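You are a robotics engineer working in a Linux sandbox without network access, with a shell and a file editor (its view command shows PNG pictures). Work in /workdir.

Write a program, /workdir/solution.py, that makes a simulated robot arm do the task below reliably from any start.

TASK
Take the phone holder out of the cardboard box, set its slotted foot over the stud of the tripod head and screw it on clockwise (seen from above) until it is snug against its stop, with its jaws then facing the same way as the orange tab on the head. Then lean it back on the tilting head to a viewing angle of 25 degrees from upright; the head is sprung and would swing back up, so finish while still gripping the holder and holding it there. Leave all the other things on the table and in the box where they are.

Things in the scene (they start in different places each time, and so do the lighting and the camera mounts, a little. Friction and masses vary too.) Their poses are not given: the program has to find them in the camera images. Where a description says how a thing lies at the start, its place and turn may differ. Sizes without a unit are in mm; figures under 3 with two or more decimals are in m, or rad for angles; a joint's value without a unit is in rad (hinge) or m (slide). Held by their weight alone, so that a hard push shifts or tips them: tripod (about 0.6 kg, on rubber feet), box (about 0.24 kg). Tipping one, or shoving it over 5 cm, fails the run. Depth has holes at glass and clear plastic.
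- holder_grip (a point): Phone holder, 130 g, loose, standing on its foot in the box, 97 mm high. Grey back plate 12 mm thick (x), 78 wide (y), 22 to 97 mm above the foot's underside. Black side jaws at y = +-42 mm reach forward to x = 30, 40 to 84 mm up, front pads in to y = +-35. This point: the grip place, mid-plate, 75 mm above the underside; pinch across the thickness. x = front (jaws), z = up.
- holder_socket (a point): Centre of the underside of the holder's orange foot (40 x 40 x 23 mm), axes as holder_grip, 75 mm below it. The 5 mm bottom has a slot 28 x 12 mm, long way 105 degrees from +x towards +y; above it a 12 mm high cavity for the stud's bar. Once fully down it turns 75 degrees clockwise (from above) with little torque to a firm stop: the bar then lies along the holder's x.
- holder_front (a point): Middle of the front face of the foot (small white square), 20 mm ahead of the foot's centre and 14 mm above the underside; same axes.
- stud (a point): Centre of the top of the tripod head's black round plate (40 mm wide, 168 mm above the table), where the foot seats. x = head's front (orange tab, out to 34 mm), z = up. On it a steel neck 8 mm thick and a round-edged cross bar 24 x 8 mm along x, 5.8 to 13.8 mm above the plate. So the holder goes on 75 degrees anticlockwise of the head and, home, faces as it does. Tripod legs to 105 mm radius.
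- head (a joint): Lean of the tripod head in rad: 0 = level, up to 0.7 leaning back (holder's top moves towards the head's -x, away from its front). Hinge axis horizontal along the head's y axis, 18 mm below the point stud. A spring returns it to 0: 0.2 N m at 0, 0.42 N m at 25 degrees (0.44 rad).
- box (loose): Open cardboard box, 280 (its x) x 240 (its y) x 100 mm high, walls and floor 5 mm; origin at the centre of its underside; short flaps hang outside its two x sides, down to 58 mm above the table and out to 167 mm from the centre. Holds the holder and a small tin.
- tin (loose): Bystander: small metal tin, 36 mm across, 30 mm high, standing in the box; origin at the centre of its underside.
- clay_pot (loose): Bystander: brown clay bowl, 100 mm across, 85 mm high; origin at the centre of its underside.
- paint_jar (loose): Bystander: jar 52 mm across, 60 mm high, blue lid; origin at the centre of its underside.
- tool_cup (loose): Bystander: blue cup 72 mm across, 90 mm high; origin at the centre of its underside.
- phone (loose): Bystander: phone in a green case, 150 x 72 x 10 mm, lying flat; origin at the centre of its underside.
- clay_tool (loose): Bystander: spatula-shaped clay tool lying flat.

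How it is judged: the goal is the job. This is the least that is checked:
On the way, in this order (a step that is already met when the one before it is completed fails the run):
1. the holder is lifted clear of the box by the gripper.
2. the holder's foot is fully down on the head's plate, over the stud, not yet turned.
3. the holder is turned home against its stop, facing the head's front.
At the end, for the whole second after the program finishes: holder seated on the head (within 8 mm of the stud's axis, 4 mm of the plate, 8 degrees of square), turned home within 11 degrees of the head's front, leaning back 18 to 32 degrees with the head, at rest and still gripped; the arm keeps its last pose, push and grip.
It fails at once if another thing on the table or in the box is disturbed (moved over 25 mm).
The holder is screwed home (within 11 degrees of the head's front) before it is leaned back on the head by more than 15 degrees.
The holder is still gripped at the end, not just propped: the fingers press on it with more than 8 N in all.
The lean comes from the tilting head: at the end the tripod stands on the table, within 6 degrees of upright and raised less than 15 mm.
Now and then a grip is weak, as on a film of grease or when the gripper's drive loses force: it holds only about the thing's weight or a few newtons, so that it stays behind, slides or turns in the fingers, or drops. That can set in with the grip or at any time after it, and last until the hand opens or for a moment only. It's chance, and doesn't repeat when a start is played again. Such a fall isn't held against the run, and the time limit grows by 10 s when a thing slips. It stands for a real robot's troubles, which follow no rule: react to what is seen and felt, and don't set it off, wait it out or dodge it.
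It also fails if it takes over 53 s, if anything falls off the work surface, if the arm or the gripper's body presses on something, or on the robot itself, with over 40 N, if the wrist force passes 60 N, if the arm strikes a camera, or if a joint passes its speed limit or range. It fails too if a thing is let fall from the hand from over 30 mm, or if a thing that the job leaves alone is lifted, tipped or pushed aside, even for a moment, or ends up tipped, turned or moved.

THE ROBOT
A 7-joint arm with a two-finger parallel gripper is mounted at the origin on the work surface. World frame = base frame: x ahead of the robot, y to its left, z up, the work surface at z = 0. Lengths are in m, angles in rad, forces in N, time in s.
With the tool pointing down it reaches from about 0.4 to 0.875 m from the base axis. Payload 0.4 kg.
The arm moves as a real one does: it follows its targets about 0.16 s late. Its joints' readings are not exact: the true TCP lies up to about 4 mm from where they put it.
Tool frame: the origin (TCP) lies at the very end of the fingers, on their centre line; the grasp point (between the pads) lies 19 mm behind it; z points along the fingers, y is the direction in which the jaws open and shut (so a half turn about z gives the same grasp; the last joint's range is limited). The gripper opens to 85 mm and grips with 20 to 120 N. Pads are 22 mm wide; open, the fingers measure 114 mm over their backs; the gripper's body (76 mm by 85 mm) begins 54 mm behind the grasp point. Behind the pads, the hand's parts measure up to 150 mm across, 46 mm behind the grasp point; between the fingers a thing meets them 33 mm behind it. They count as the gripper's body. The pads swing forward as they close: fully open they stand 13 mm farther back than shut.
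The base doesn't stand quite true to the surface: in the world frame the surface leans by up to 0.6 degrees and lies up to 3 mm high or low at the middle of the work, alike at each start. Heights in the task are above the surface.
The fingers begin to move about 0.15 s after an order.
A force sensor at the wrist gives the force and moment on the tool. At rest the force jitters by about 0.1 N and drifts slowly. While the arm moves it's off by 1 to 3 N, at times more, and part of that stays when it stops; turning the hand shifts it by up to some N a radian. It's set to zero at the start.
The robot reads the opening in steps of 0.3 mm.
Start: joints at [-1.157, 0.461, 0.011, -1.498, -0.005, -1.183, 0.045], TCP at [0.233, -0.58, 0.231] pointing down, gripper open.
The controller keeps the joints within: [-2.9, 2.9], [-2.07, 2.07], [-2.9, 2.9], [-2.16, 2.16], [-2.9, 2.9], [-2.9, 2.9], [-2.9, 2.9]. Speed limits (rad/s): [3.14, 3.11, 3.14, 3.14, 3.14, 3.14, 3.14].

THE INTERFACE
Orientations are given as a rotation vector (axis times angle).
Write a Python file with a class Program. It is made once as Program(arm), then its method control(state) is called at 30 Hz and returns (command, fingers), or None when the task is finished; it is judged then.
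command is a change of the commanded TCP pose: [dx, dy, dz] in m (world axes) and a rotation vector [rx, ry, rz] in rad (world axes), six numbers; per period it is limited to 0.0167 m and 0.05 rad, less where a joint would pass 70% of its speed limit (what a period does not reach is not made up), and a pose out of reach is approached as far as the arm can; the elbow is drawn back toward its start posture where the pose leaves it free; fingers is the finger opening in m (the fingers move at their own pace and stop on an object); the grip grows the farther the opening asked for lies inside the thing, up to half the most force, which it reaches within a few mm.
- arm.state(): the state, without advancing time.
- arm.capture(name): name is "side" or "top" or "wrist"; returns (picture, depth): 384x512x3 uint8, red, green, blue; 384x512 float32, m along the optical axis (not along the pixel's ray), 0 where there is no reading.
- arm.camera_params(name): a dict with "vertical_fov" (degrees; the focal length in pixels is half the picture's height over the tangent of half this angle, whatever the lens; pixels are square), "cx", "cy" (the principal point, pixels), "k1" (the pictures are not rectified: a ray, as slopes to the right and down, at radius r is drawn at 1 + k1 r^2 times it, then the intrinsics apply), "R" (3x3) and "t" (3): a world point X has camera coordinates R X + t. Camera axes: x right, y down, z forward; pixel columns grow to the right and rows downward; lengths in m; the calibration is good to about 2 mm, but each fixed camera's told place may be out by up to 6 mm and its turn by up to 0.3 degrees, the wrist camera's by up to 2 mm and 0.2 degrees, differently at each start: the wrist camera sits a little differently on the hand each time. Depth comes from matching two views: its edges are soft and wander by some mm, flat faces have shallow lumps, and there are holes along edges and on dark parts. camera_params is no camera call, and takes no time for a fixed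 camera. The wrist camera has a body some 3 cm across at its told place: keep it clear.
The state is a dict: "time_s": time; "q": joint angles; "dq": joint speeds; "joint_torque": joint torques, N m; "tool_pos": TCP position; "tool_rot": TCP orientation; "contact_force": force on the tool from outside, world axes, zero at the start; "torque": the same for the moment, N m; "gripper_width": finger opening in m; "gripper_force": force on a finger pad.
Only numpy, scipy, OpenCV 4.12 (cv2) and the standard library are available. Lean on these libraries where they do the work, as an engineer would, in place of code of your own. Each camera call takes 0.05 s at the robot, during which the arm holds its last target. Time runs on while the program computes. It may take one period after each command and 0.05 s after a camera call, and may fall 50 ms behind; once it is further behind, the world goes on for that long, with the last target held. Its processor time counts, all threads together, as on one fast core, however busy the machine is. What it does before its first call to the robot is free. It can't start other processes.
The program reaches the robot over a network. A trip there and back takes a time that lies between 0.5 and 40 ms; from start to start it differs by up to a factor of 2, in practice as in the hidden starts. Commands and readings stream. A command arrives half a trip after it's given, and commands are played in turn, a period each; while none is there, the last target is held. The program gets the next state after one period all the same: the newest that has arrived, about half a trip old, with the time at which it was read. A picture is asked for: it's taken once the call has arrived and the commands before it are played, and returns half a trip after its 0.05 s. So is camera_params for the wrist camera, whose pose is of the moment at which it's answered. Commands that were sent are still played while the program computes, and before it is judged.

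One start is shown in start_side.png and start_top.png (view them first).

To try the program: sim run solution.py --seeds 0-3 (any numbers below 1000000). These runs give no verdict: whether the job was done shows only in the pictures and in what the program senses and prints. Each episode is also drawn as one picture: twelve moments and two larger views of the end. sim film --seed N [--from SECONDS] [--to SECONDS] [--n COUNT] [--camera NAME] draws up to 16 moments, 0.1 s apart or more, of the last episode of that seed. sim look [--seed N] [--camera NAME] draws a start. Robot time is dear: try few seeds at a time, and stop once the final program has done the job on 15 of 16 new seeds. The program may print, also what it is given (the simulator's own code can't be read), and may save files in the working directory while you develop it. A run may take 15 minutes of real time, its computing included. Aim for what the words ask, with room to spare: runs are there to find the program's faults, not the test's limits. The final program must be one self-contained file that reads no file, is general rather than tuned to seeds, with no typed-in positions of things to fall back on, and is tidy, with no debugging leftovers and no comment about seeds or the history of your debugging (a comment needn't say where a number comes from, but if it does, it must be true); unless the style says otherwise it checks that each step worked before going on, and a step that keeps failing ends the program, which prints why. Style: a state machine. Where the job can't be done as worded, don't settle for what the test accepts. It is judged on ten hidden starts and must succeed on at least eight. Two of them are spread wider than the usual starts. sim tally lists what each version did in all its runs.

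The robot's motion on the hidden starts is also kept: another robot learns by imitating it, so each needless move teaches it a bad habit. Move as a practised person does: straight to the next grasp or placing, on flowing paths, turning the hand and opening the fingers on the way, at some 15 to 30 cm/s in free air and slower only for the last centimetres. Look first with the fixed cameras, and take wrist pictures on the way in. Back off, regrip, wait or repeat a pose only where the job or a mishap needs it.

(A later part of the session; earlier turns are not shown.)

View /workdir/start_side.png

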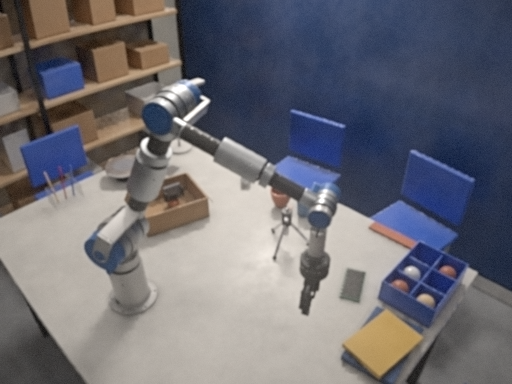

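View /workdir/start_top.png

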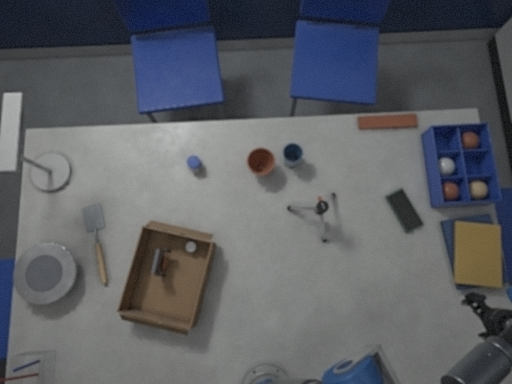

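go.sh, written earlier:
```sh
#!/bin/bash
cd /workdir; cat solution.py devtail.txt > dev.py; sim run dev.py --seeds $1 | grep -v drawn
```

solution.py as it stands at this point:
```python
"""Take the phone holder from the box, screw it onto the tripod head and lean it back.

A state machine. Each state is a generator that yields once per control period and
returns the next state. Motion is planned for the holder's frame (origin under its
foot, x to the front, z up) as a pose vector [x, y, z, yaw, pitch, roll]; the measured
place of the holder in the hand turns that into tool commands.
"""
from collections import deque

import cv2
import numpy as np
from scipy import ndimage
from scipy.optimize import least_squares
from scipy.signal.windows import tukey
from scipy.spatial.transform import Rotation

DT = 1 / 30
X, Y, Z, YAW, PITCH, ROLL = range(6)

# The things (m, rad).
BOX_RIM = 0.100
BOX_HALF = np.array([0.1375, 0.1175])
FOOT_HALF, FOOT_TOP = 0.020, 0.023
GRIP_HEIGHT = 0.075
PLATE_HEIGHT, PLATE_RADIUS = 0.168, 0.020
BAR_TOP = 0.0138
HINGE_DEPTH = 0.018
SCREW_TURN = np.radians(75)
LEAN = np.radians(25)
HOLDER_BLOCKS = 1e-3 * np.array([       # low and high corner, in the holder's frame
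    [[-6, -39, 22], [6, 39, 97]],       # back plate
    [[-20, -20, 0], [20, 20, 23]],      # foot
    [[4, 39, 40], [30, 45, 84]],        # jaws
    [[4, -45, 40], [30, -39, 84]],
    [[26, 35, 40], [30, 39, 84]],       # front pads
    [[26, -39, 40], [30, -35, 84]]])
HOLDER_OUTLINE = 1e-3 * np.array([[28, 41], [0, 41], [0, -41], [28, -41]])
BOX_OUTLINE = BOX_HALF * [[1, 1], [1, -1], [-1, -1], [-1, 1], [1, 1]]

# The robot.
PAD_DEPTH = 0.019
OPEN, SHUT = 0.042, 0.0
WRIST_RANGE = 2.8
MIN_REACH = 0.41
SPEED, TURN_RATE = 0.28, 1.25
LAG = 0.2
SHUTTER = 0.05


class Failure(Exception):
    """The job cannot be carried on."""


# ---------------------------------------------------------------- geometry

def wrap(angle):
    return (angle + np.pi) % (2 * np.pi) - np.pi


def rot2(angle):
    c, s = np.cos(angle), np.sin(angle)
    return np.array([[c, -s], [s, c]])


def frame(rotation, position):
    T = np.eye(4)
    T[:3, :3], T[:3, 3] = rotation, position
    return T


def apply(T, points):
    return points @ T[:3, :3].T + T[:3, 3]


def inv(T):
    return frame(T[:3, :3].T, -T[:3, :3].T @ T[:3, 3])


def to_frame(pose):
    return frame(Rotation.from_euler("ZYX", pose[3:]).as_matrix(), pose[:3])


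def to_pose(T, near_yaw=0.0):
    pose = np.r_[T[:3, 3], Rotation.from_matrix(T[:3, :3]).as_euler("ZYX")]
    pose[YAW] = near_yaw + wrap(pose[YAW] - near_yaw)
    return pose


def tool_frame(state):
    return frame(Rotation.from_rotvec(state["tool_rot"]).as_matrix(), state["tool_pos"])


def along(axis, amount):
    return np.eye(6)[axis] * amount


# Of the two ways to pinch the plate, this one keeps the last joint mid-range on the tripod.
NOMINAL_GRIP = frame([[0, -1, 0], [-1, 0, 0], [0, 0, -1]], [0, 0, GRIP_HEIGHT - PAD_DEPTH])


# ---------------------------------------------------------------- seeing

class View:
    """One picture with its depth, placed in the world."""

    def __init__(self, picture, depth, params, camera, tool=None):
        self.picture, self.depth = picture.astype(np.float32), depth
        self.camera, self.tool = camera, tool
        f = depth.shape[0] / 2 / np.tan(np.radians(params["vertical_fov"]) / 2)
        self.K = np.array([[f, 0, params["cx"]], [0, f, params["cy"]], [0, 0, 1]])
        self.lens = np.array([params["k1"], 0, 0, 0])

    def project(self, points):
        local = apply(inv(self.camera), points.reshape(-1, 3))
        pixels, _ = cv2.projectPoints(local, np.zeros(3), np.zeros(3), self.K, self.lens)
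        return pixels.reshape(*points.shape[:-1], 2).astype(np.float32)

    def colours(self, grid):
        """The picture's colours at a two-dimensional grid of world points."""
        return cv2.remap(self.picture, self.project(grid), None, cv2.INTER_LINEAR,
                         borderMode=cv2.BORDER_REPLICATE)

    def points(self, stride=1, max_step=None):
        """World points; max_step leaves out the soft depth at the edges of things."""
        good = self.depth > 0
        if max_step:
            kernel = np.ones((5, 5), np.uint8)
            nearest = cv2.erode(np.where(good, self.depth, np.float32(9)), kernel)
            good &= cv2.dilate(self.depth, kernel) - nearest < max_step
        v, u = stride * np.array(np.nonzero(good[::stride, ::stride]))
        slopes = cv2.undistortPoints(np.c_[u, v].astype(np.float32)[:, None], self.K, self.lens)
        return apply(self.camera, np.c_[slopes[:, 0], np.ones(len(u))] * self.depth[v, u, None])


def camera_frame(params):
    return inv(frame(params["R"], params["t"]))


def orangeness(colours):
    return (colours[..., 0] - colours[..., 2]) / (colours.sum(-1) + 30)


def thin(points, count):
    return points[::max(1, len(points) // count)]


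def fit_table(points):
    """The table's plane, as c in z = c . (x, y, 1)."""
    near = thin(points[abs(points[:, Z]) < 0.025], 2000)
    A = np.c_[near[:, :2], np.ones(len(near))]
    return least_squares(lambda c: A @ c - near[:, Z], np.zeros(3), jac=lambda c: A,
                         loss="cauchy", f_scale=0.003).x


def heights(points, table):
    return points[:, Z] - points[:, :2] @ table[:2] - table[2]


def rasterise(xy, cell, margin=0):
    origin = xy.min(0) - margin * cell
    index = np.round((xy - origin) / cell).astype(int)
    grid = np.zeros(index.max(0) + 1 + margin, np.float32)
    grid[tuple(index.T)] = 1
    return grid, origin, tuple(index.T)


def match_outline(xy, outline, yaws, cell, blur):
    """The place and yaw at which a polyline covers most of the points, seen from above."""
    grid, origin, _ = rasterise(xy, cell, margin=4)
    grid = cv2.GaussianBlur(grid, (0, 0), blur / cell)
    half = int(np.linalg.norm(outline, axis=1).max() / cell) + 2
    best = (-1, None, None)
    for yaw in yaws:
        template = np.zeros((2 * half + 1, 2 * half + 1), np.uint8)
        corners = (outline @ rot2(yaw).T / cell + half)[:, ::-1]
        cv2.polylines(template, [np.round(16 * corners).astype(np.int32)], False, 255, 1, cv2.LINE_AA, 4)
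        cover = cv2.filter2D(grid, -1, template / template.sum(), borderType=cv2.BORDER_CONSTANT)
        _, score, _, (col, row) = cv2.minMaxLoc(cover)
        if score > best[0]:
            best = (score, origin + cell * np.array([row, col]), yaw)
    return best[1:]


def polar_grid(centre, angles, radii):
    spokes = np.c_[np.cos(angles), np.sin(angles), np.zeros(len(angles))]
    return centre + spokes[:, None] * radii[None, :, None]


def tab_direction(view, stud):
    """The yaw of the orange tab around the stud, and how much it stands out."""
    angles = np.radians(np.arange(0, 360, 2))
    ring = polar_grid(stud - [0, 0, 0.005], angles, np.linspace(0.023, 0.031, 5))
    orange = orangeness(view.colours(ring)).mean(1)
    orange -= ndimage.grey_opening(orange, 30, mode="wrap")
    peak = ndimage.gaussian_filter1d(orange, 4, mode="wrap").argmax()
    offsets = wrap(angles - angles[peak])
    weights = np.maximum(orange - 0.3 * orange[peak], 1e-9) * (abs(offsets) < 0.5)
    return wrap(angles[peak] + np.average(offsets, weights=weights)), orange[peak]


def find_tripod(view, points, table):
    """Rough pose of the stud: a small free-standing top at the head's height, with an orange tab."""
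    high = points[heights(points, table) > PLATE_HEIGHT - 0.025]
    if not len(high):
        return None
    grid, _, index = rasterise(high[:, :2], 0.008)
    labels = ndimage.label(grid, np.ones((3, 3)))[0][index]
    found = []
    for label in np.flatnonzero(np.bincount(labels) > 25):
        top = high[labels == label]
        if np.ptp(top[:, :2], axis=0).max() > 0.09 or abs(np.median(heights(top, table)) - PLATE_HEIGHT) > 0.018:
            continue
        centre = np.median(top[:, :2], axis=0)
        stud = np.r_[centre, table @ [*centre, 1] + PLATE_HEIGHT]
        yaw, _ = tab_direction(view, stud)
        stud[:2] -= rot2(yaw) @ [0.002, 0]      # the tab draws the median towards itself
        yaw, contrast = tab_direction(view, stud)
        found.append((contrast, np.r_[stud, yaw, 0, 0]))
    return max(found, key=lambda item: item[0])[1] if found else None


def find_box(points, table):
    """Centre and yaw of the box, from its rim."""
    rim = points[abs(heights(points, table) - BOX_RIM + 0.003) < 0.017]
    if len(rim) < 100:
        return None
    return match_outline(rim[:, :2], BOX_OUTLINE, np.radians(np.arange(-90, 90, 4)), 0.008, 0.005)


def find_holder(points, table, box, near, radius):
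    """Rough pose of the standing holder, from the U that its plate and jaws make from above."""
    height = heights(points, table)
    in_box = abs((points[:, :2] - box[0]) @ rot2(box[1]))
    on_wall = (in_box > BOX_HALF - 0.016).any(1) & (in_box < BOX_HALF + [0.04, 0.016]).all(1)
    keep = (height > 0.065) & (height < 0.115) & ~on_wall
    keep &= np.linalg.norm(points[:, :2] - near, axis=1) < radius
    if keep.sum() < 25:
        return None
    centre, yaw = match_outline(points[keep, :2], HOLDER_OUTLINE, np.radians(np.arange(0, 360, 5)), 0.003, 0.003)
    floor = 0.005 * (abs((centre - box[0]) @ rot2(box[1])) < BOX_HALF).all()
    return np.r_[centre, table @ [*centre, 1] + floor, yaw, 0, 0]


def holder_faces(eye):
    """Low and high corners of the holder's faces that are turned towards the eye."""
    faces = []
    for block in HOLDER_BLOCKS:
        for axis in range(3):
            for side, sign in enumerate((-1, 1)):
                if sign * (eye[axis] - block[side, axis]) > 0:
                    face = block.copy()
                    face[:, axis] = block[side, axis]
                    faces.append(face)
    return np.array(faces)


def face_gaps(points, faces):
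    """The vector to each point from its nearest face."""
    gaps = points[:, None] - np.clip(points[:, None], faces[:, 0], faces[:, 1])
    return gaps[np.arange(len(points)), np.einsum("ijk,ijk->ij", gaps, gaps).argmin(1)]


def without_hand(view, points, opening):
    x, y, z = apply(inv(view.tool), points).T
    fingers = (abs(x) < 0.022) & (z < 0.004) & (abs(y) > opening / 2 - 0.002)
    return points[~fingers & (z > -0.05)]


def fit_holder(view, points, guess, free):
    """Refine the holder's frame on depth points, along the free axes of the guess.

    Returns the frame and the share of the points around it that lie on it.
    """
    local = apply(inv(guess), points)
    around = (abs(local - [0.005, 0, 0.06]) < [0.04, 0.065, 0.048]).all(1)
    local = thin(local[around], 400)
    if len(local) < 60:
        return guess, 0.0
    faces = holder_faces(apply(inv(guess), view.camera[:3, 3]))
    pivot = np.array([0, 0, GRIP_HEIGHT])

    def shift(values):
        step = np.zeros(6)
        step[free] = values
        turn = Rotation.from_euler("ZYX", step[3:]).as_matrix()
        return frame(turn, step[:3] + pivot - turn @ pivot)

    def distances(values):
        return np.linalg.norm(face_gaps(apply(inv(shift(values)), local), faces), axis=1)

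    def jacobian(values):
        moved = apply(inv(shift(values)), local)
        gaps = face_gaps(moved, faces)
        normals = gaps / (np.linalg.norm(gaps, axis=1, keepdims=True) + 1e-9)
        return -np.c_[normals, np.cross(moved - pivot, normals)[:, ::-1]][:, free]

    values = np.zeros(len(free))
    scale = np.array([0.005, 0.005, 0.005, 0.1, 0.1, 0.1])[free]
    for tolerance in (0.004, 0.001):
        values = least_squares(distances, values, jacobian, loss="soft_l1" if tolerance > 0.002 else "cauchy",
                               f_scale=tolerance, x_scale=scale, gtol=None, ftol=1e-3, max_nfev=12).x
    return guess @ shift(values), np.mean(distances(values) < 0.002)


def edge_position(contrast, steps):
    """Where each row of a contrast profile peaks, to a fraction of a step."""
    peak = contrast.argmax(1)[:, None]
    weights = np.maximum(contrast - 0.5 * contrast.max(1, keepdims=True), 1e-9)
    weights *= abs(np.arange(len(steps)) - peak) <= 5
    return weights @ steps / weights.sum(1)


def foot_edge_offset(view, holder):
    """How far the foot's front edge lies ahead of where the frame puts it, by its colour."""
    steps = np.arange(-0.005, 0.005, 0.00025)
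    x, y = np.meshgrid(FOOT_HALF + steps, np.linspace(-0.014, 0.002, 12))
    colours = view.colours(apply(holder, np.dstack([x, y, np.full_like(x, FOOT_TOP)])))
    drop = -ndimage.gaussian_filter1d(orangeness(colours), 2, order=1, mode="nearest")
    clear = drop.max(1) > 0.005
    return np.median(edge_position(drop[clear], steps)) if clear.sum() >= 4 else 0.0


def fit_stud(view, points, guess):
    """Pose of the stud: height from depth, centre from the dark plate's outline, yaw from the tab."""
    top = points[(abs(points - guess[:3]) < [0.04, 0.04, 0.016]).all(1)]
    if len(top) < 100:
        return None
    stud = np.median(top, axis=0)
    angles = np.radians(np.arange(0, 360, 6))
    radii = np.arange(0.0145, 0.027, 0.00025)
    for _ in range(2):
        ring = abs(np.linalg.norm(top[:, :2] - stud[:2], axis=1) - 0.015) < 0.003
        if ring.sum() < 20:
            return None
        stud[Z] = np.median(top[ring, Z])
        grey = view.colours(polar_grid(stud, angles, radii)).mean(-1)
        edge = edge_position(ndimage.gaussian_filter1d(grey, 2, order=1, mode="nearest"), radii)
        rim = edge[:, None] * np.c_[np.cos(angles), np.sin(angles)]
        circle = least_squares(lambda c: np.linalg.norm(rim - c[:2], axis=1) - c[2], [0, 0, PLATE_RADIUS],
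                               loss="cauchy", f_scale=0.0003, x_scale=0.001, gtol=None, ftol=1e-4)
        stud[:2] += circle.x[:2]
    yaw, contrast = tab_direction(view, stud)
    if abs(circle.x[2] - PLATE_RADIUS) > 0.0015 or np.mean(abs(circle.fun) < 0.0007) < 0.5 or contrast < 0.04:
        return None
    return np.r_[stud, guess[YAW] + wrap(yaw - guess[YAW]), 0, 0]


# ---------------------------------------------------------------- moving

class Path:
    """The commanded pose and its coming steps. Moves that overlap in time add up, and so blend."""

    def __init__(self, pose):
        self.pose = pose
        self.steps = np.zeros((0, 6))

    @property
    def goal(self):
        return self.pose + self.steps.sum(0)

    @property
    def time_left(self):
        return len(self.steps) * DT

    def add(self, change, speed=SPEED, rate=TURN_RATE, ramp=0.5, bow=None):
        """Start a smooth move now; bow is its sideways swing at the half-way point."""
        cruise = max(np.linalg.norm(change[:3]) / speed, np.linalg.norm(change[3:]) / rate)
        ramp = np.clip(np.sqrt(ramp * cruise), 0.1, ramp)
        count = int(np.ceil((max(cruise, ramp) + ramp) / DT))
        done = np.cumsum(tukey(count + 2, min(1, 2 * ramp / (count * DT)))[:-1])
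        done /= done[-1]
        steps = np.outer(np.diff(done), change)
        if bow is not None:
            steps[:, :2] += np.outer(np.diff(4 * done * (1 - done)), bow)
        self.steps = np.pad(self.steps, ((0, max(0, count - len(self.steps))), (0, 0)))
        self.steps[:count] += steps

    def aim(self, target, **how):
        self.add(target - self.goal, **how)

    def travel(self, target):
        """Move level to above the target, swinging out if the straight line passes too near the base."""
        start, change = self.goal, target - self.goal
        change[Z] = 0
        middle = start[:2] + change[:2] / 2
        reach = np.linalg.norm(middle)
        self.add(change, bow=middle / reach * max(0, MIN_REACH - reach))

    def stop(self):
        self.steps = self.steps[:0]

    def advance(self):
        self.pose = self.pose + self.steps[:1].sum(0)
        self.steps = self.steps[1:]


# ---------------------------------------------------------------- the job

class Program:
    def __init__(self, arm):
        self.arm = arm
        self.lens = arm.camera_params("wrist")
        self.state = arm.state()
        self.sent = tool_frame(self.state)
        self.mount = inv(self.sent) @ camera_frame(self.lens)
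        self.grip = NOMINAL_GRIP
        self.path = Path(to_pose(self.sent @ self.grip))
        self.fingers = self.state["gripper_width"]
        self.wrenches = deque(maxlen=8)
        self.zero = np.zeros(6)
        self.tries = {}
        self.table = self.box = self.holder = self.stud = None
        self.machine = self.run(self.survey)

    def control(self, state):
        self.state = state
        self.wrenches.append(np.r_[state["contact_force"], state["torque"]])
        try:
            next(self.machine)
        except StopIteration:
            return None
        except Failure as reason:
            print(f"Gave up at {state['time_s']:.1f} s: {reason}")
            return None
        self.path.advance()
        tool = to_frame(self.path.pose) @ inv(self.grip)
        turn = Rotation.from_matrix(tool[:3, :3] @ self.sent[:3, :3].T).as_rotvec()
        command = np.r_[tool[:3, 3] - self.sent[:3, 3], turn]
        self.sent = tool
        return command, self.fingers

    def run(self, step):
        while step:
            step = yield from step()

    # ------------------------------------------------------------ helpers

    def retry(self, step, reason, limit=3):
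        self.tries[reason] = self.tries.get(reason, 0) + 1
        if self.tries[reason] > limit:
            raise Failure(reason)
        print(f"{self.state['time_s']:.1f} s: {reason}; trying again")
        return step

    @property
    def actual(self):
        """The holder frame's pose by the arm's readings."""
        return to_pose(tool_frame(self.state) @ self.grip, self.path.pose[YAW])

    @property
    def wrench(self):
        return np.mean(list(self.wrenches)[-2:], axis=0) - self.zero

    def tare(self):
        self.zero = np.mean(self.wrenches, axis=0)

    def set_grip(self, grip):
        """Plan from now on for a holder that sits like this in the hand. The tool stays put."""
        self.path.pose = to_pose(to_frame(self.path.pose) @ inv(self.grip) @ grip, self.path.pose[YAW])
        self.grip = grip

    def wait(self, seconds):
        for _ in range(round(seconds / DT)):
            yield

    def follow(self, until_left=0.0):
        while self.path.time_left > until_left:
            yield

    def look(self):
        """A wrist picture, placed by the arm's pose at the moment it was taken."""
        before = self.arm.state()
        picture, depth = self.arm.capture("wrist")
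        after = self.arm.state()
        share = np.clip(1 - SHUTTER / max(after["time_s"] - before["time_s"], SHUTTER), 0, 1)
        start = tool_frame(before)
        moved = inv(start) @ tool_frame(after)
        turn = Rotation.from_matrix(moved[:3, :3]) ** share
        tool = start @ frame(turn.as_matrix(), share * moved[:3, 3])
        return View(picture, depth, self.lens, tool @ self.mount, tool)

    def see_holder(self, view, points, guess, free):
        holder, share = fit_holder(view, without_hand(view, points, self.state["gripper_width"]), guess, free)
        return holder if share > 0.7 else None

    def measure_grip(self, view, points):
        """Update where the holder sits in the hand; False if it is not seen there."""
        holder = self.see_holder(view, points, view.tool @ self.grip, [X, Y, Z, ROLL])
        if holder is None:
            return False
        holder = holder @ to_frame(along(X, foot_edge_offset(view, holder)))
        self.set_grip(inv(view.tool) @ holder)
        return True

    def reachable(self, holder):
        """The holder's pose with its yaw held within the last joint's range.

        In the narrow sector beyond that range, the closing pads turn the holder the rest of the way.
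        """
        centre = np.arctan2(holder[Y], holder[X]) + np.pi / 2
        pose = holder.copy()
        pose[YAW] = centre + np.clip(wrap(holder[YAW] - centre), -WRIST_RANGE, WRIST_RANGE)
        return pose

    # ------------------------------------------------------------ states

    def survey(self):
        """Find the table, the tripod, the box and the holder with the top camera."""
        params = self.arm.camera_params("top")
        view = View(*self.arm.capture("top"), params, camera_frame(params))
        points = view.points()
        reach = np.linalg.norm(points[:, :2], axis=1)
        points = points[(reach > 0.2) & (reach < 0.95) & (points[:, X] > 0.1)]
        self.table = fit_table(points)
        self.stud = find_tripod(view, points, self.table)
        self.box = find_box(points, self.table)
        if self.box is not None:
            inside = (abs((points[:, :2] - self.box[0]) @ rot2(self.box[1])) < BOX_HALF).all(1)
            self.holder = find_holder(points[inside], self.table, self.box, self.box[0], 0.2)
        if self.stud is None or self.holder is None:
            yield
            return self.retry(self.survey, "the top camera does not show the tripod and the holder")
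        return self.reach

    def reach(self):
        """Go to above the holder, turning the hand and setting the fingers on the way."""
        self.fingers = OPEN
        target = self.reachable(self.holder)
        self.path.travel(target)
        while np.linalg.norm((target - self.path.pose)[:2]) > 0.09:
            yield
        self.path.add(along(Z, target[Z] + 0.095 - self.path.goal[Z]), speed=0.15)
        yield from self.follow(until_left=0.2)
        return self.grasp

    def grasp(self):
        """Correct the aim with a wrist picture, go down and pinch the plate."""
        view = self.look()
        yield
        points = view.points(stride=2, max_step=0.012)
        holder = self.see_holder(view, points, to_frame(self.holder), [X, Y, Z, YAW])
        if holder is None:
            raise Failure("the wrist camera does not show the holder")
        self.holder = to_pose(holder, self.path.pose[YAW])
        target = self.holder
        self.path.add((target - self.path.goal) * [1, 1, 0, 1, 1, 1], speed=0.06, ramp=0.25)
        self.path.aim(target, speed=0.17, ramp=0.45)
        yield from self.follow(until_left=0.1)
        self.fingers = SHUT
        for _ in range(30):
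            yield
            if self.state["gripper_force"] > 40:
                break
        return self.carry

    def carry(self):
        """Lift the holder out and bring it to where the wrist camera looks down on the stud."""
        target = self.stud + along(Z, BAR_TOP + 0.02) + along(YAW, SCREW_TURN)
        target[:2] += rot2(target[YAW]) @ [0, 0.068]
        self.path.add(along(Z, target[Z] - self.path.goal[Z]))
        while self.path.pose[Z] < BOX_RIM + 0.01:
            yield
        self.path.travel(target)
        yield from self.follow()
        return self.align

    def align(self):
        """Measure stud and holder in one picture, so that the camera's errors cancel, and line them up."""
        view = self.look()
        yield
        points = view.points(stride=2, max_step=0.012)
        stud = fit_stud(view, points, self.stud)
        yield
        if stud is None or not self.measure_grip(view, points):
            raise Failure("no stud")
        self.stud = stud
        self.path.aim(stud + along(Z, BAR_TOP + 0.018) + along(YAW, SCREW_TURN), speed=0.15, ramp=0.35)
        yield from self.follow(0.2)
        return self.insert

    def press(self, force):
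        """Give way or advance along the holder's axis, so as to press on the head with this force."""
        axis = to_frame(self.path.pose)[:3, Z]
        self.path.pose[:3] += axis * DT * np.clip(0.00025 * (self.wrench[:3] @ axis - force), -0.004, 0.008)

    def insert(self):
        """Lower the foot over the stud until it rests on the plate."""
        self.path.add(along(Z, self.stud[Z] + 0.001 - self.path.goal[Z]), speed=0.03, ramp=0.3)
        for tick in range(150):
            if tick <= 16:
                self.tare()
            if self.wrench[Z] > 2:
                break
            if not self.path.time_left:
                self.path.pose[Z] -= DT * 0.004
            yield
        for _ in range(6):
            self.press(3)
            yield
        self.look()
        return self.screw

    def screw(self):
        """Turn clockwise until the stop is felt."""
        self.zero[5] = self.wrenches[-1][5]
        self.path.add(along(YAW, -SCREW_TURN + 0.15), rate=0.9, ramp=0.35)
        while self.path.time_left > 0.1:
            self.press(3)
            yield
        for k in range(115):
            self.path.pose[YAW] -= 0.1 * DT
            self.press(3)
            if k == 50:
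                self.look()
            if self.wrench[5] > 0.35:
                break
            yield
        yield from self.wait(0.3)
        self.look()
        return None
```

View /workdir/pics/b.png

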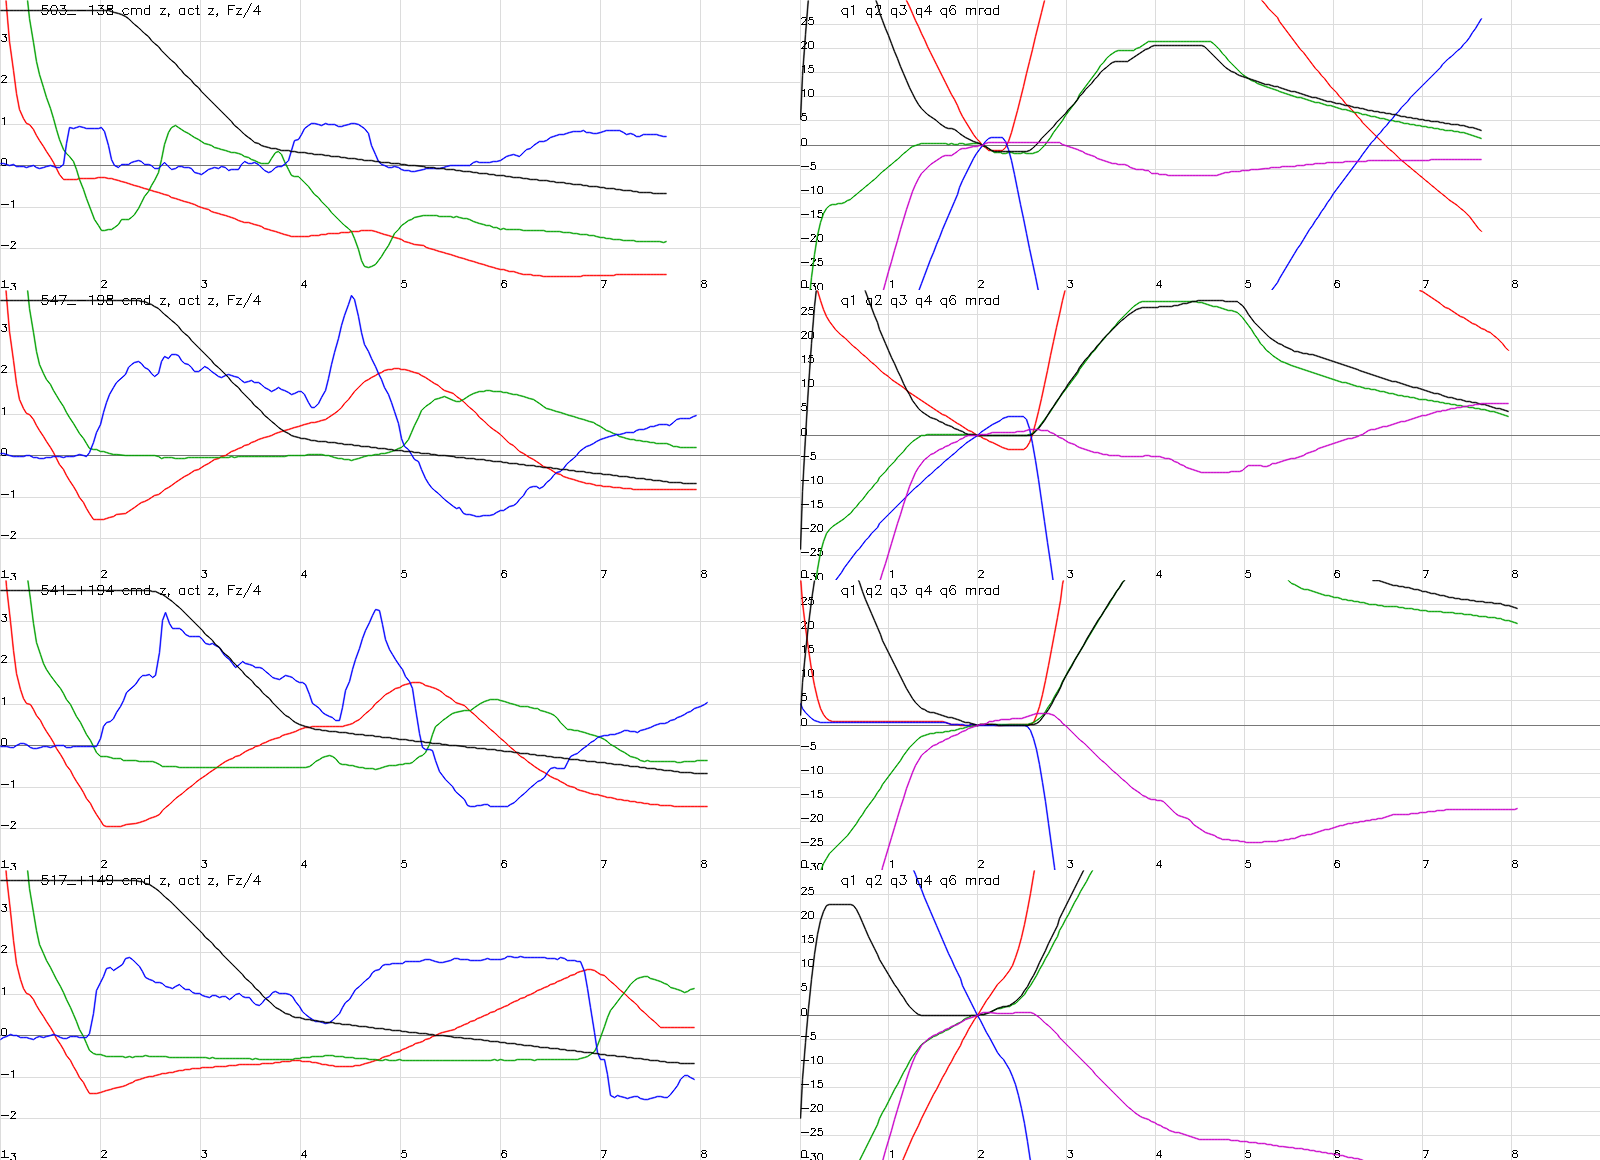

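```bash
cd /workdir; python3 - <<'E'
s=open('solution.py').read()

# perception edits
i=s.index("def find_holder(");j=s.index("def holder_faces(")
s=s[:i]+'''def in_box(xy, box):
    return (abs((xy - box[0]) @ rot2(box[1])) < BOX_HALF).all(-1)


def without_walls(points, box):
    offset = abs((points[:, :2] - box[0]) @ rot2(box[1]))
    wall = (offset > BOX_HALF - 0.016).any(1) & (offset < BOX_HALF + [0.04, 0.016]).all(1)
    return points[~wall | (points[:, Z] > BOX_RIM + 0.015)]


def find_holder(points, table, box):
    """Rough pose of the standing holder, from the U that its plate and jaws make from above."""
    points = without_walls(points, box)
    top = points[abs(heights(points, table) - 0.09) < 0.025]
    if len(top) < 25:
        return None
    centre, yaw = match_outline(top[:, :2], HOLDER_OUTLINE, np.radians(np.arange(0, 360, 5)), 0.003, 0.003)
    return np.r_[centre, table @ [*centre, 1] + BOX_FLOOR * in_box(centre, box), yaw, 0, 0]


'''+s[j:]
s=s.replace("BOX_RIM = 0.100\n","BOX_RIM, BOX_FLOOR = 0.100, 0.005\n").replace("FOOT_HALF, FOOT_TOP = 0.020, 0.023\n","")
s=s.replace('''    """Refine the holder's frame on depth points, along the free axes of the guess.

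    Returns the frame and the share of the points around it that lie on it.
    """''','''    """Refine the holder's frame on depth points, along the free axes; None if they show no holder."""''')
s=s.replace("        return guess, 0.0\n","        return None\n")
s=s.replace("    return guess @ shift(values), np.mean(distances(values) < 0.002)\n",'''    x, _, z = apply(inv(shift(values)), local).T
    on_holder = distances(values) < 0.002
    plate_top, jaws = (z > 0.094), (x > 0.01) & (z > 0.06)
    if (on_holder & plate_top).sum() < 30 or (on_holder & jaws).sum() < 15 or on_holder[z > 0.04].mean() < 0.8:
        return None
    return guess @ shift(values)
''')
i=s.index("def foot_edge_offset(");j=s.index("def fit_stud(")
s=s[:i]+s[j:]
s=s.replace('''# ---------------------------------------------------------------- moving
''','''def tab_is_in_front(points, holder):
    """Whether the head's tab sticks out straight ahead of the foot, level with its underside."""
    local = apply(inv(holder), points)
    tab = local[(abs(local - [0.03, 0, -0.003]) < [0.007, 0.02, 0.007]).all(1)]
    return len(tab) >= 5 and abs(np.median(tab[:, Y])) < 0.007


# ---------------------------------------------------------------- moving
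''')
s=s.replace('''LAG = 0.2
SHUTTER = 0.05
''','''SHUTTER = 0.05

# The plan.
LOOK_HEIGHT = 0.095                     # of the foot's place in the hand, over the holder's foot
STAND_OFF = 0.068                       # short of the stud, which puts the wrist camera right above it
HOVER = BAR_TOP + 0.019
PRELOAD, GIVE = 0.0015, 0.00012         # m into the plate, less m per N felt
SNUG_TORQUE, JAM_TORQUE = 0.03, 0.3     # N m over the running friction
PLATE_FRICTION = 0.004                  # N m per N of push
MAX_OVERTURN = np.radians(5.5)          # the stop is springy
PLAY = np.radians(1)                    # the head lags the holder a little
FIRM_GRIP = 35                          # N
''')
s=s.replace('''class Failure(Exception):
    """The job cannot be carried on."""
''','''class Failure(Exception):
    """The job cannot be carried on."""


class Dropped(Exception):
    """The holder has left the fingers."""
''')
i=s.index("class Program:")
s=s[:i]+'''class Program:
    def __init__(self, arm):
        self.arm = arm
        self.lens = arm.camera_params("wrist")
        self.state = arm.state()
        self.sent = tool_frame(self.state)
        self.mount = inv(self.sent) @ camera_frame(self.lens)
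        self.grip = NOMINAL_GRIP
        self.path = Path(to_pose(self.sent @ self.grip))
        self.fingers = self.state["gripper_width"]
        self.holding = False
        self.wrenches = deque(maxlen=8)
        self.zero = np.zeros(6)
        self.push = 0.0
        self.tries = Counter()
        self.table = self.box = self.holder = self.stud = None
        self.machine = self.run(self.survey)

    def control(self, state):
        self.state = state
        self.wrenches.append(np.r_[state["contact_force"], state["torque"]])
        try:
            if self.holding and state["gripper_width"] < 0.007:
                self.machine.throw(Dropped())
            else:
                next(self.machine)
        except StopIteration:
            return None
        except Failure as reason:
            print(f"Gave up at {state['time_s']:.1f} s: {reason}")
            return None
        self.path.advance()
        tool = to_frame(self.path.pose) @ inv(self.grip)
        turn = Rotation.from_matrix(tool[:3, :3] @ self.sent[:3, :3].T).as_rotvec()
        command = np.r_[tool[:3, 3] - self.sent[:3, 3], turn]
        self.sent = tool
        return command, self.fingers

    def run(self, step):
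        while step:
            try:
                step = yield from step()
            except Dropped:
                step = self.retry(self.search, "the holder slipped out of the fingers")

    def retry(self, step, reason):
        self.tries[reason] += 1
        if self.tries[reason] > 3:
            raise Failure(reason)
        print(f"{self.state['time_s']:.1f} s: {reason}")
        return step

    # ------------------------------------------------------------ sensing

    @property
    def actual(self):
        """The pose of the holder's place in the hand, by the arm's readings."""
        return to_pose(tool_frame(self.state) @ self.grip, self.path.pose[YAW])

    @property
    def wrench(self):
        return np.mean(list(self.wrenches)[-3:], axis=0) - self.zero

    @property
    def firm(self):
        return self.state["gripper_force"] > FIRM_GRIP and 0.009 < self.state["gripper_width"] < 0.0135

    def look(self):
        """A wrist picture, placed by the arm's pose at the moment it was taken, and its points off the hand."""
        before = self.arm.state()
        picture, depth = self.arm.capture("wrist")
        after = self.arm.state()
        share = 1 - SHUTTER / max(after["time_s"] - before["time_s"], SHUTTER)
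        start = tool_frame(before)
        moved = inv(start) @ tool_frame(after)
        turn = Rotation.from_matrix(moved[:3, :3]) ** share
        tool = start @ frame(turn.as_matrix(), share * moved[:3, 3])
        view = View(picture, depth, self.lens, tool @ self.mount, tool)
        return view, without_hand(view, view.points(stride=2, max_step=0.012), after["gripper_width"])

    def measure_grip(self, view, points):
        """Find where the holder sits in the hand, also if it has slid or swung, and return its frame."""
        pads = to_frame(along(Z, GRIP_HEIGHT))
        for roll, slide in product((0, 0.4, -0.4), (0, -0.014, 0.01, -0.028)):
            guess = view.tool @ self.grip @ pads @ to_frame([0, 0, slide, 0, 0, roll]) @ inv(pads)
            holder = fit_holder(view, points, guess, [X, Y, Z, ROLL])
            if holder is not None:
                self.set_grip(inv(view.tool) @ holder)
                return holder
            yield
        raise Failure("the fingers hold something, but the wrist camera does not show the holder in them")

    def is_seated(self, holder):
        offset = holder[:3, 3] - self.stud[:3]
        return np.linalg.norm(offset[:2]) < 0.008 and abs(offset[Z]) < 0.003

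    def is_home(self, holder):
        return abs(wrap(to_pose(holder)[YAW] - self.stud[YAW])) < MAX_OVERTURN + 0.05

    # ------------------------------------------------------------ acting

    def set_grip(self, grip):
        """Plan from now on for a holder that sits like this in the hand. The tool stays put."""
        self.path.pose = to_pose(to_frame(self.path.pose) @ inv(self.grip) @ grip, self.path.pose[YAW])
        self.grip = grip

    def wait(self, seconds):
        for _ in range(round(seconds / DT)):
            yield

    def follow(self, until_left=0.0):
        while self.path.time_left > until_left:
            yield

    def release(self):
        self.holding, self.fingers = False, OPEN
        self.path.stop()
        self.set_grip(NOMINAL_GRIP)

    def pinch(self):
        """Close the fingers; True once they press firmly on something as thick as the plate."""
        self.fingers = SHUT
        for _ in range(round(1 / DT)):
            yield
            if self.firm:
                self.holding = True
                break
        return self.holding

    def seat_height(self):
        """The height to command on the head: a light preload that gives way to the force felt.

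        The joints' friction is too large for a closer control of the force.
        """
        self.push += 0.2 * (self.wrench[Z] - self.push)
        return np.clip(GIVE * self.push, 0, PRELOAD + 0.0005) - PRELOAD

    def reachable(self, holder):
        """The holder's pose with its yaw held within the last joint's range.

        In the narrow sector beyond that range, the closing pads turn the holder the rest of the way.
        """
        centre = np.arctan2(holder[Y], holder[X]) + np.pi / 2
        pose = holder.copy()
        pose[YAW] = centre + np.clip(wrap(holder[YAW] - centre), -WRIST_RANGE, WRIST_RANGE)
        return pose

    def swing(self, seat, start, end, rate):
        """Swing the holder from its upright frame `seat` about the head's hinge."""
        hinge = to_frame(np.r_[seat[:3, 3] - [0, 0, HINGE_DEPTH], self.stud[YAW], 0, 0])
        arc = Path(along(PITCH, -start))
        arc.aim(along(PITCH, -end), rate=rate)
        for _ in range(len(arc.steps) + round(0.3 / DT)):
            arc.advance()
            pose = to_pose(hinge @ to_frame(arc.pose) @ inv(hinge) @ seat, self.path.pose[YAW])
            self.path.pose = pose + along(Z, self.seat_height())
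            yield

    # ------------------------------------------------------------ states

    def survey(self):
        """Find the table, the tripod, the box and the holder with the top camera."""
        params = self.arm.camera_params("top")
        view = View(*self.arm.capture("top"), params, camera_frame(params))
        points = view.points()
        reach = np.linalg.norm(points[:, :2], axis=1)
        points = points[(reach > 0.2) & (reach < 0.95) & (points[:, X] > 0.1)]
        self.table = fit_table(points)
        self.stud = find_tripod(view, points, self.table)
        self.box = find_box(points, self.table)
        if self.box is not None:
            self.holder = find_holder(points[in_box(points[:, :2], self.box)], self.table, self.box)
        if self.stud is None or self.holder is None:
            yield
            return self.retry(self.survey, "the top camera does not show both the tripod and the holder")
        return self.reach

    def reach(self):
        """Go to above the holder, turning the hand and setting the fingers on the way."""
        self.fingers = OPEN
        target = self.reachable(self.holder)
        self.path.travel(target)
        while np.linalg.norm((target - self.path.pose)[:2]) > 0.09 or abs(target[YAW] - self.path.pose[YAW]) > 0.8:
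            yield
        self.path.aim(target + along(Z, LOOK_HEIGHT), speed=0.15)
        yield from self.follow(until_left=0.2)
        return self.grasp

    def grasp(self):
        """Correct the aim with a wrist picture, go down and pinch the plate."""
        view, points = self.look()
        yield
        holder = fit_holder(view, without_walls(points, self.box), to_frame(self.holder), [X, Y, Z, YAW])
        if holder is None:
            return self.retry(self.search, "the holder does not stand where it was expected")
        self.holder = to_pose(holder, self.path.pose[YAW])
        centre = np.arctan2(self.holder[Y], self.holder[X]) + np.pi / 2
        target = self.holder.copy()
        target[YAW] = np.clip(target[YAW], centre - WRIST_RANGE, centre + WRIST_RANGE)
        self.path.add((target - self.path.goal) * [1, 1, 0, 1, 1, 1], speed=0.06, ramp=0.25)
        self.path.aim(target, speed=0.17, ramp=0.45)
        yield from self.follow(until_left=0.1)
        if not (yield from self.pinch()):
            return self.retry(self.search, "the fingers did not get a firm grip on the plate")
        return self.carry

    def carry(self):
        """Lift the holder clear and bring it to where the wrist camera looks down on the stud."""
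        target = self.stud + along(Z, HOVER) + along(YAW, SCREW_TURN)
        target[:2] += rot2(target[YAW]) @ [0, STAND_OFF]
        self.path.add(along(Z, target[Z] - self.path.goal[Z]))
        beside_stud = np.linalg.norm((self.stud - self.path.pose)[:2]) < 0.12
        while self.path.pose[Z] < (target[Z] - 0.005 if beside_stud else BOX_RIM + 0.02):
            yield
        self.path.travel(target)
        yield from self.follow()
        return self.align

    def align(self):
        """Measure stud and holder in one picture, so that the camera's errors cancel, and line them up."""
        view, points = self.look()
        yield
        stud = fit_stud(view, points, self.stud)
        yield from self.measure_grip(view, points)
        if stud is None:
            return self.retry(self.carry, "the wrist camera does not show the stud")
        self.stud = stud
        target = stud + along(Z, HOVER) + along(YAW, SCREW_TURN)
        if self.path.pose[Z] < stud[Z] + BAR_TOP + 0.008 or abs(self.path.pose[ROLL]) > 0.15:
            return self.retry(self.carry, "the holder has slid in the fingers")
        self.path.aim(target, speed=0.15, ramp=0.35)
        yield from self.follow(until_left=0.2)
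        return self.insert

    def insert(self):
        """Lower the foot over the stud until the plate is felt, and see that it is fully down."""
        self.path.add(along(Z, self.stud[Z] + 0.0005 - self.path.goal[Z]), speed=0.035, ramp=0.3)
        while self.path.pose[Z] > self.stud[Z] - 0.004:
            height = self.actual[Z] - self.stud[Z]
            if height > BAR_TOP + 0.01:
                self.zero = np.mean(self.wrenches, axis=0)
            elif self.wrench[Z] > (4 if height > 0.003 else 1.5):
                break
            if not self.path.time_left:
                self.path.pose[Z] -= 0.005 * DT
            yield
        self.path.stop()
        self.path.pose[Z] = max(self.path.pose[Z], self.actual[Z] - PRELOAD)
        yield
        view, points = self.look()
        self.holder = to_pose((yield from self.measure_grip(view, points)), self.path.pose[YAW])
        if not self.is_seated(to_frame(self.holder)):
            return self.retry(self.carry, "the foot did not go down over the stud")
        return self.screw

    def screw(self):
        """Turn clockwise, slowly at the end, until the stop is felt; see that the tab is in front."""
        seat_z = self.holder[Z]
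        self.path.add(along(YAW, self.stud[YAW] + 0.1 - self.path.pose[YAW]), rate=0.9, ramp=0.35)
        running = deque(maxlen=10)
        while self.path.pose[YAW] > self.stud[YAW] - MAX_OVERTURN:
            torque = self.wrench[5] - PLATE_FRICTION * max(self.wrench[Z], 0)
            if self.actual[YAW] > self.stud[YAW] + 0.04 or not running:
                running.append(torque)
                if torque > JAM_TORQUE:
                    self.path.stop()
                    return self.retry(self.unscrew, "the holder jams before it is home")
            elif torque > np.mean(running) + SNUG_TORQUE and self.actual[YAW] < self.stud[YAW] - 0.02:
                break
            if self.path.time_left < 0.2:
                self.path.pose[YAW] -= 0.15 * DT
            self.path.pose[Z] = seat_z + self.seat_height()
            yield
        yield from self.wait(0.1)
        view, points = self.look()
        holder = yield from self.measure_grip(view, points)
        self.holder = to_pose(holder, self.path.pose[YAW])
        if not (self.is_seated(holder) and tab_is_in_front(points, holder)):
            return self.retry(self.unscrew, "the holder is not home on the head")
        slip = to_pose(inv(NOMINAL_GRIP) @ self.grip)
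        if not self.firm or abs(slip[Z]) > 0.007 or abs(slip[ROLL]) > 0.12:
            return self.retry(self.regrip, "the grip is too weak or has slipped too far for leaning")
        return self.lean

    def lean(self):
        """Lean the holder back about the head's hinge, see that the head came along, and hold."""
        seat = to_frame(np.r_[self.path.pose[:2], self.holder[Z], self.path.pose[3:]])
        yield from self.swing(seat, 0, LEAN + PLAY, rate=0.35)
        upright_grip = self.grip
        view, points = self.look()
        holder = yield from self.measure_grip(view, points)
        lean = np.arccos(holder[Z, Z])
        if self.firm and abs(lean - LEAN) < 0.06 and tab_is_in_front(points, holder):
            print(f"Done at {self.state['time_s']:.1f} s: leaning {np.degrees(lean):.1f} degrees")
            return None
        self.set_grip(upright_grip)
        step = self.retry(self.regrip, "the lean is not held firmly")
        yield from self.swing(seat, LEAN + PLAY, 0, rate=0.45)
        return step

    # ------------------------------------------------------------ states for mishaps

    def unscrew(self):
        """Turn back to where the slot frees the bar, to set the holder on afresh."""
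        self.path.add(along(YAW, self.stud[YAW] + SCREW_TURN - self.path.pose[YAW]), rate=0.9, ramp=0.35)
        yield from self.follow()
        yield from self.wait(0.3)
        return self.carry

    def regrip(self):
        """Let go of the holder, which stands on the head, and take it again at its grip place."""
        self.release()
        yield from self.wait(0.45)
        view, points = self.look()
        holder = fit_holder(view, points, to_frame(self.holder), [X, Y, Z, YAW])
        if holder is None:
            return self.retry(self.search, "the holder does not stand where it was expected")
        self.holder = to_pose(holder, self.path.pose[YAW])
        self.path.aim(self.holder, speed=0.1, rate=0.8, ramp=0.3)
        yield from self.follow(until_left=0.1)
        if not (yield from self.pinch()):
            return self.retry(self.regrip, "the fingers did not get a firm grip on the plate")
        yield from self.measure_grip(*self.look())
        return self.screw if self.is_seated(holder) else self.carry

    def search(self):
        """Open the hand, and look from above for the holder: on the head, or standing below."""
        self.release()
        spot = self.actual
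        if np.linalg.norm((spot - self.stud)[:2]) < 0.02:
            self.holder = np.r_[self.stud[:3], spot[YAW], 0, 0]
            yield from self.wait(0.45)
            if fit_holder(*self.look(), to_frame(self.holder), [X, Y, Z, YAW]) is not None:
                return self.regrip
        for height in (LOOK_HEIGHT + 0.02, PLATE_HEIGHT + 0.09):
            self.path.aim(np.r_[spot[:2], max(height, self.path.goal[Z]), spot[YAW], 0, 0])
            yield from self.follow()
            yield from self.wait(0.3)
            view, points = self.look()
            points = points[np.linalg.norm(points[:, :2] - spot[:2], axis=1) < 0.2]
            rough = find_holder(points, self.table, self.box)
            if rough is not None:
                holder = fit_holder(view, without_walls(points, self.box), to_frame(rough), [X, Y, Z, YAW])
                if holder is not None:
                    self.holder = to_pose(holder)
                    return self.reach
        raise Failure("the holder is not to be seen standing on its foot")
'''
s=s.replace("from collections import deque\n","from collections import Counter, deque\nfrom itertools import product\n")
open('solution.py','w').write(s)
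t=open('devtail.txt').read()
i=t.index("    def run(s, step):");j=t.index("    def control(s, st):")
t=t[:i]+t[j:]+'''
def _wrap_state(n):
    f=getattr(_Base,n)
    def g(s):
        s.name=n; s.ev.append('%s@%.1f'%(n,s.state['time_s'])); return (yield from f(s))
    setattr(Program,n,g)
for _n in 'survey reach grasp carry align insert screw lean unscrew regrip search'.split(): _wrap_state(_n)
'''
t=t.replace("            print('stud'","            L=[l for l in s.log if l['name'] in('screw','lean')]\n            if L: print('end yaw %.1f Fz %.0f..%.0f minGF %.0f'%((L[-1]['actual'][3]-s.stud[3])*57.3,min(l['wrench'][2] for l in L),max(l['wrench'][2] for l in L),min(l['gripper_force'] for l in s.log if l['name'] in('carry','align','insert','screw','lean'))),'qmax',np.abs([l['q'] for l in s.log]).max(0).round(2))\n            print('stud'")
open('devtail.txt','w').write(t)
E
./go.sh 2-5; K=$(ls -t data/r | head -4 | sed 's/.pkl//'); python3 plot.py $K
```

View /workdir/pics/b.png

```text
seed 2: ran (17.22 s, 0.12 s of it while the program computed)
  peaks (forces smoothed over 0.04 s; joint_speed as a share of its limit): {'wrist_N': 25.74, 'joint_speed': 0.49}
  printed:
    Done at 15.8 s: leaning 26.0 degrees
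    541_+194 survey@0.0 reach@0.0 grasp@3.4 carry@4.8 align@8.1 insert@8.8 screw@10.6 lean@13.6
    end yaw -6.5 Fz 3..25 minGF 38 qmax [1.16 0.49 0.4  1.97 0.43 1.18 2.84]
    stud [ 0.5412  0.1947  0.1679 -0.2803  0.      0.    ] grip [-1.9 -0.1 -0.1  0.   0.   0.5]
seed 3: ran (18.06 s, 0.11 s of it while the program computed)
  peaks (forces smoothed over 0.04 s; joint_speed as a share of its limit): {'wrist_N': 24.75, 'joint_speed': 0.3}
  printed:
    Done at 16.6 s: leaning 25.9 degrees
    503_-138 survey@0.0 reach@0.0 grasp@4.1 carry@5.5 align@9.2 insert@9.9 screw@11.4 lean@14.4
    end yaw -6.0 Fz 2..24 minGF 37 qmax [1.16 0.46 0.48 2.12 0.33 1.18 1.91]
    stud [ 0.5081 -0.1395  0.1671  0.0631  0.      0.    ] grip [-1.6 -0.9 -0.   0.   0.   0.4]
seed 4: ran (16.03 s, 0.12 s of it while the program computed)
  peaks (forces smoothed over 0.04 s; joint_speed as a share of its limit): {'wrist_N': 24.51, 'joint_speed': 0.64}
  printed:
    Done at 14.6 s: leaning 25.1 degrees
    436_+197 survey@0.0 reach@0.0 grasp@2.8 carry@4.3 align@7.0 insert@7.7 screw@9.4 lean@12.4
    end yaw -6.1 Fz 6..25 minGF 36 qmax [1.53 0.46 0.83 2.12 0.36 1.18 2.89]
    stud [ 0.4443  0.2026  0.1654 -0.2783  0.      0.    ] grip [-1.7 -0.8  0.2  0.   0.  -0.2]
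seed 5: ran (17.61 s, 0.09 s of it while the program computed)
  peaks (forces smoothed over 0.04 s; joint_speed as a share of its limit): {'wrist_N': 25.21, 'joint_speed': 0.27}
  printed:
    Done at 16.1 s: leaning 25.8 degrees
    388_-257 survey@0.0 reach@0.0 grasp@4.1 carry@5.5 align@8.5 insert@9.3 screw@11.0 lean@14.0
    end yaw -6.4 Fz 2..23 minGF 39 qmax [1.16 0.66 0.45 2.14 0.44 1.2  1.21]
    stud [ 0.3988 -0.2657  0.1662 -0.1488  0.      0.    ] grip [-1.9 -1.8  0.4  0.   0.  -0.5]
4 run
```

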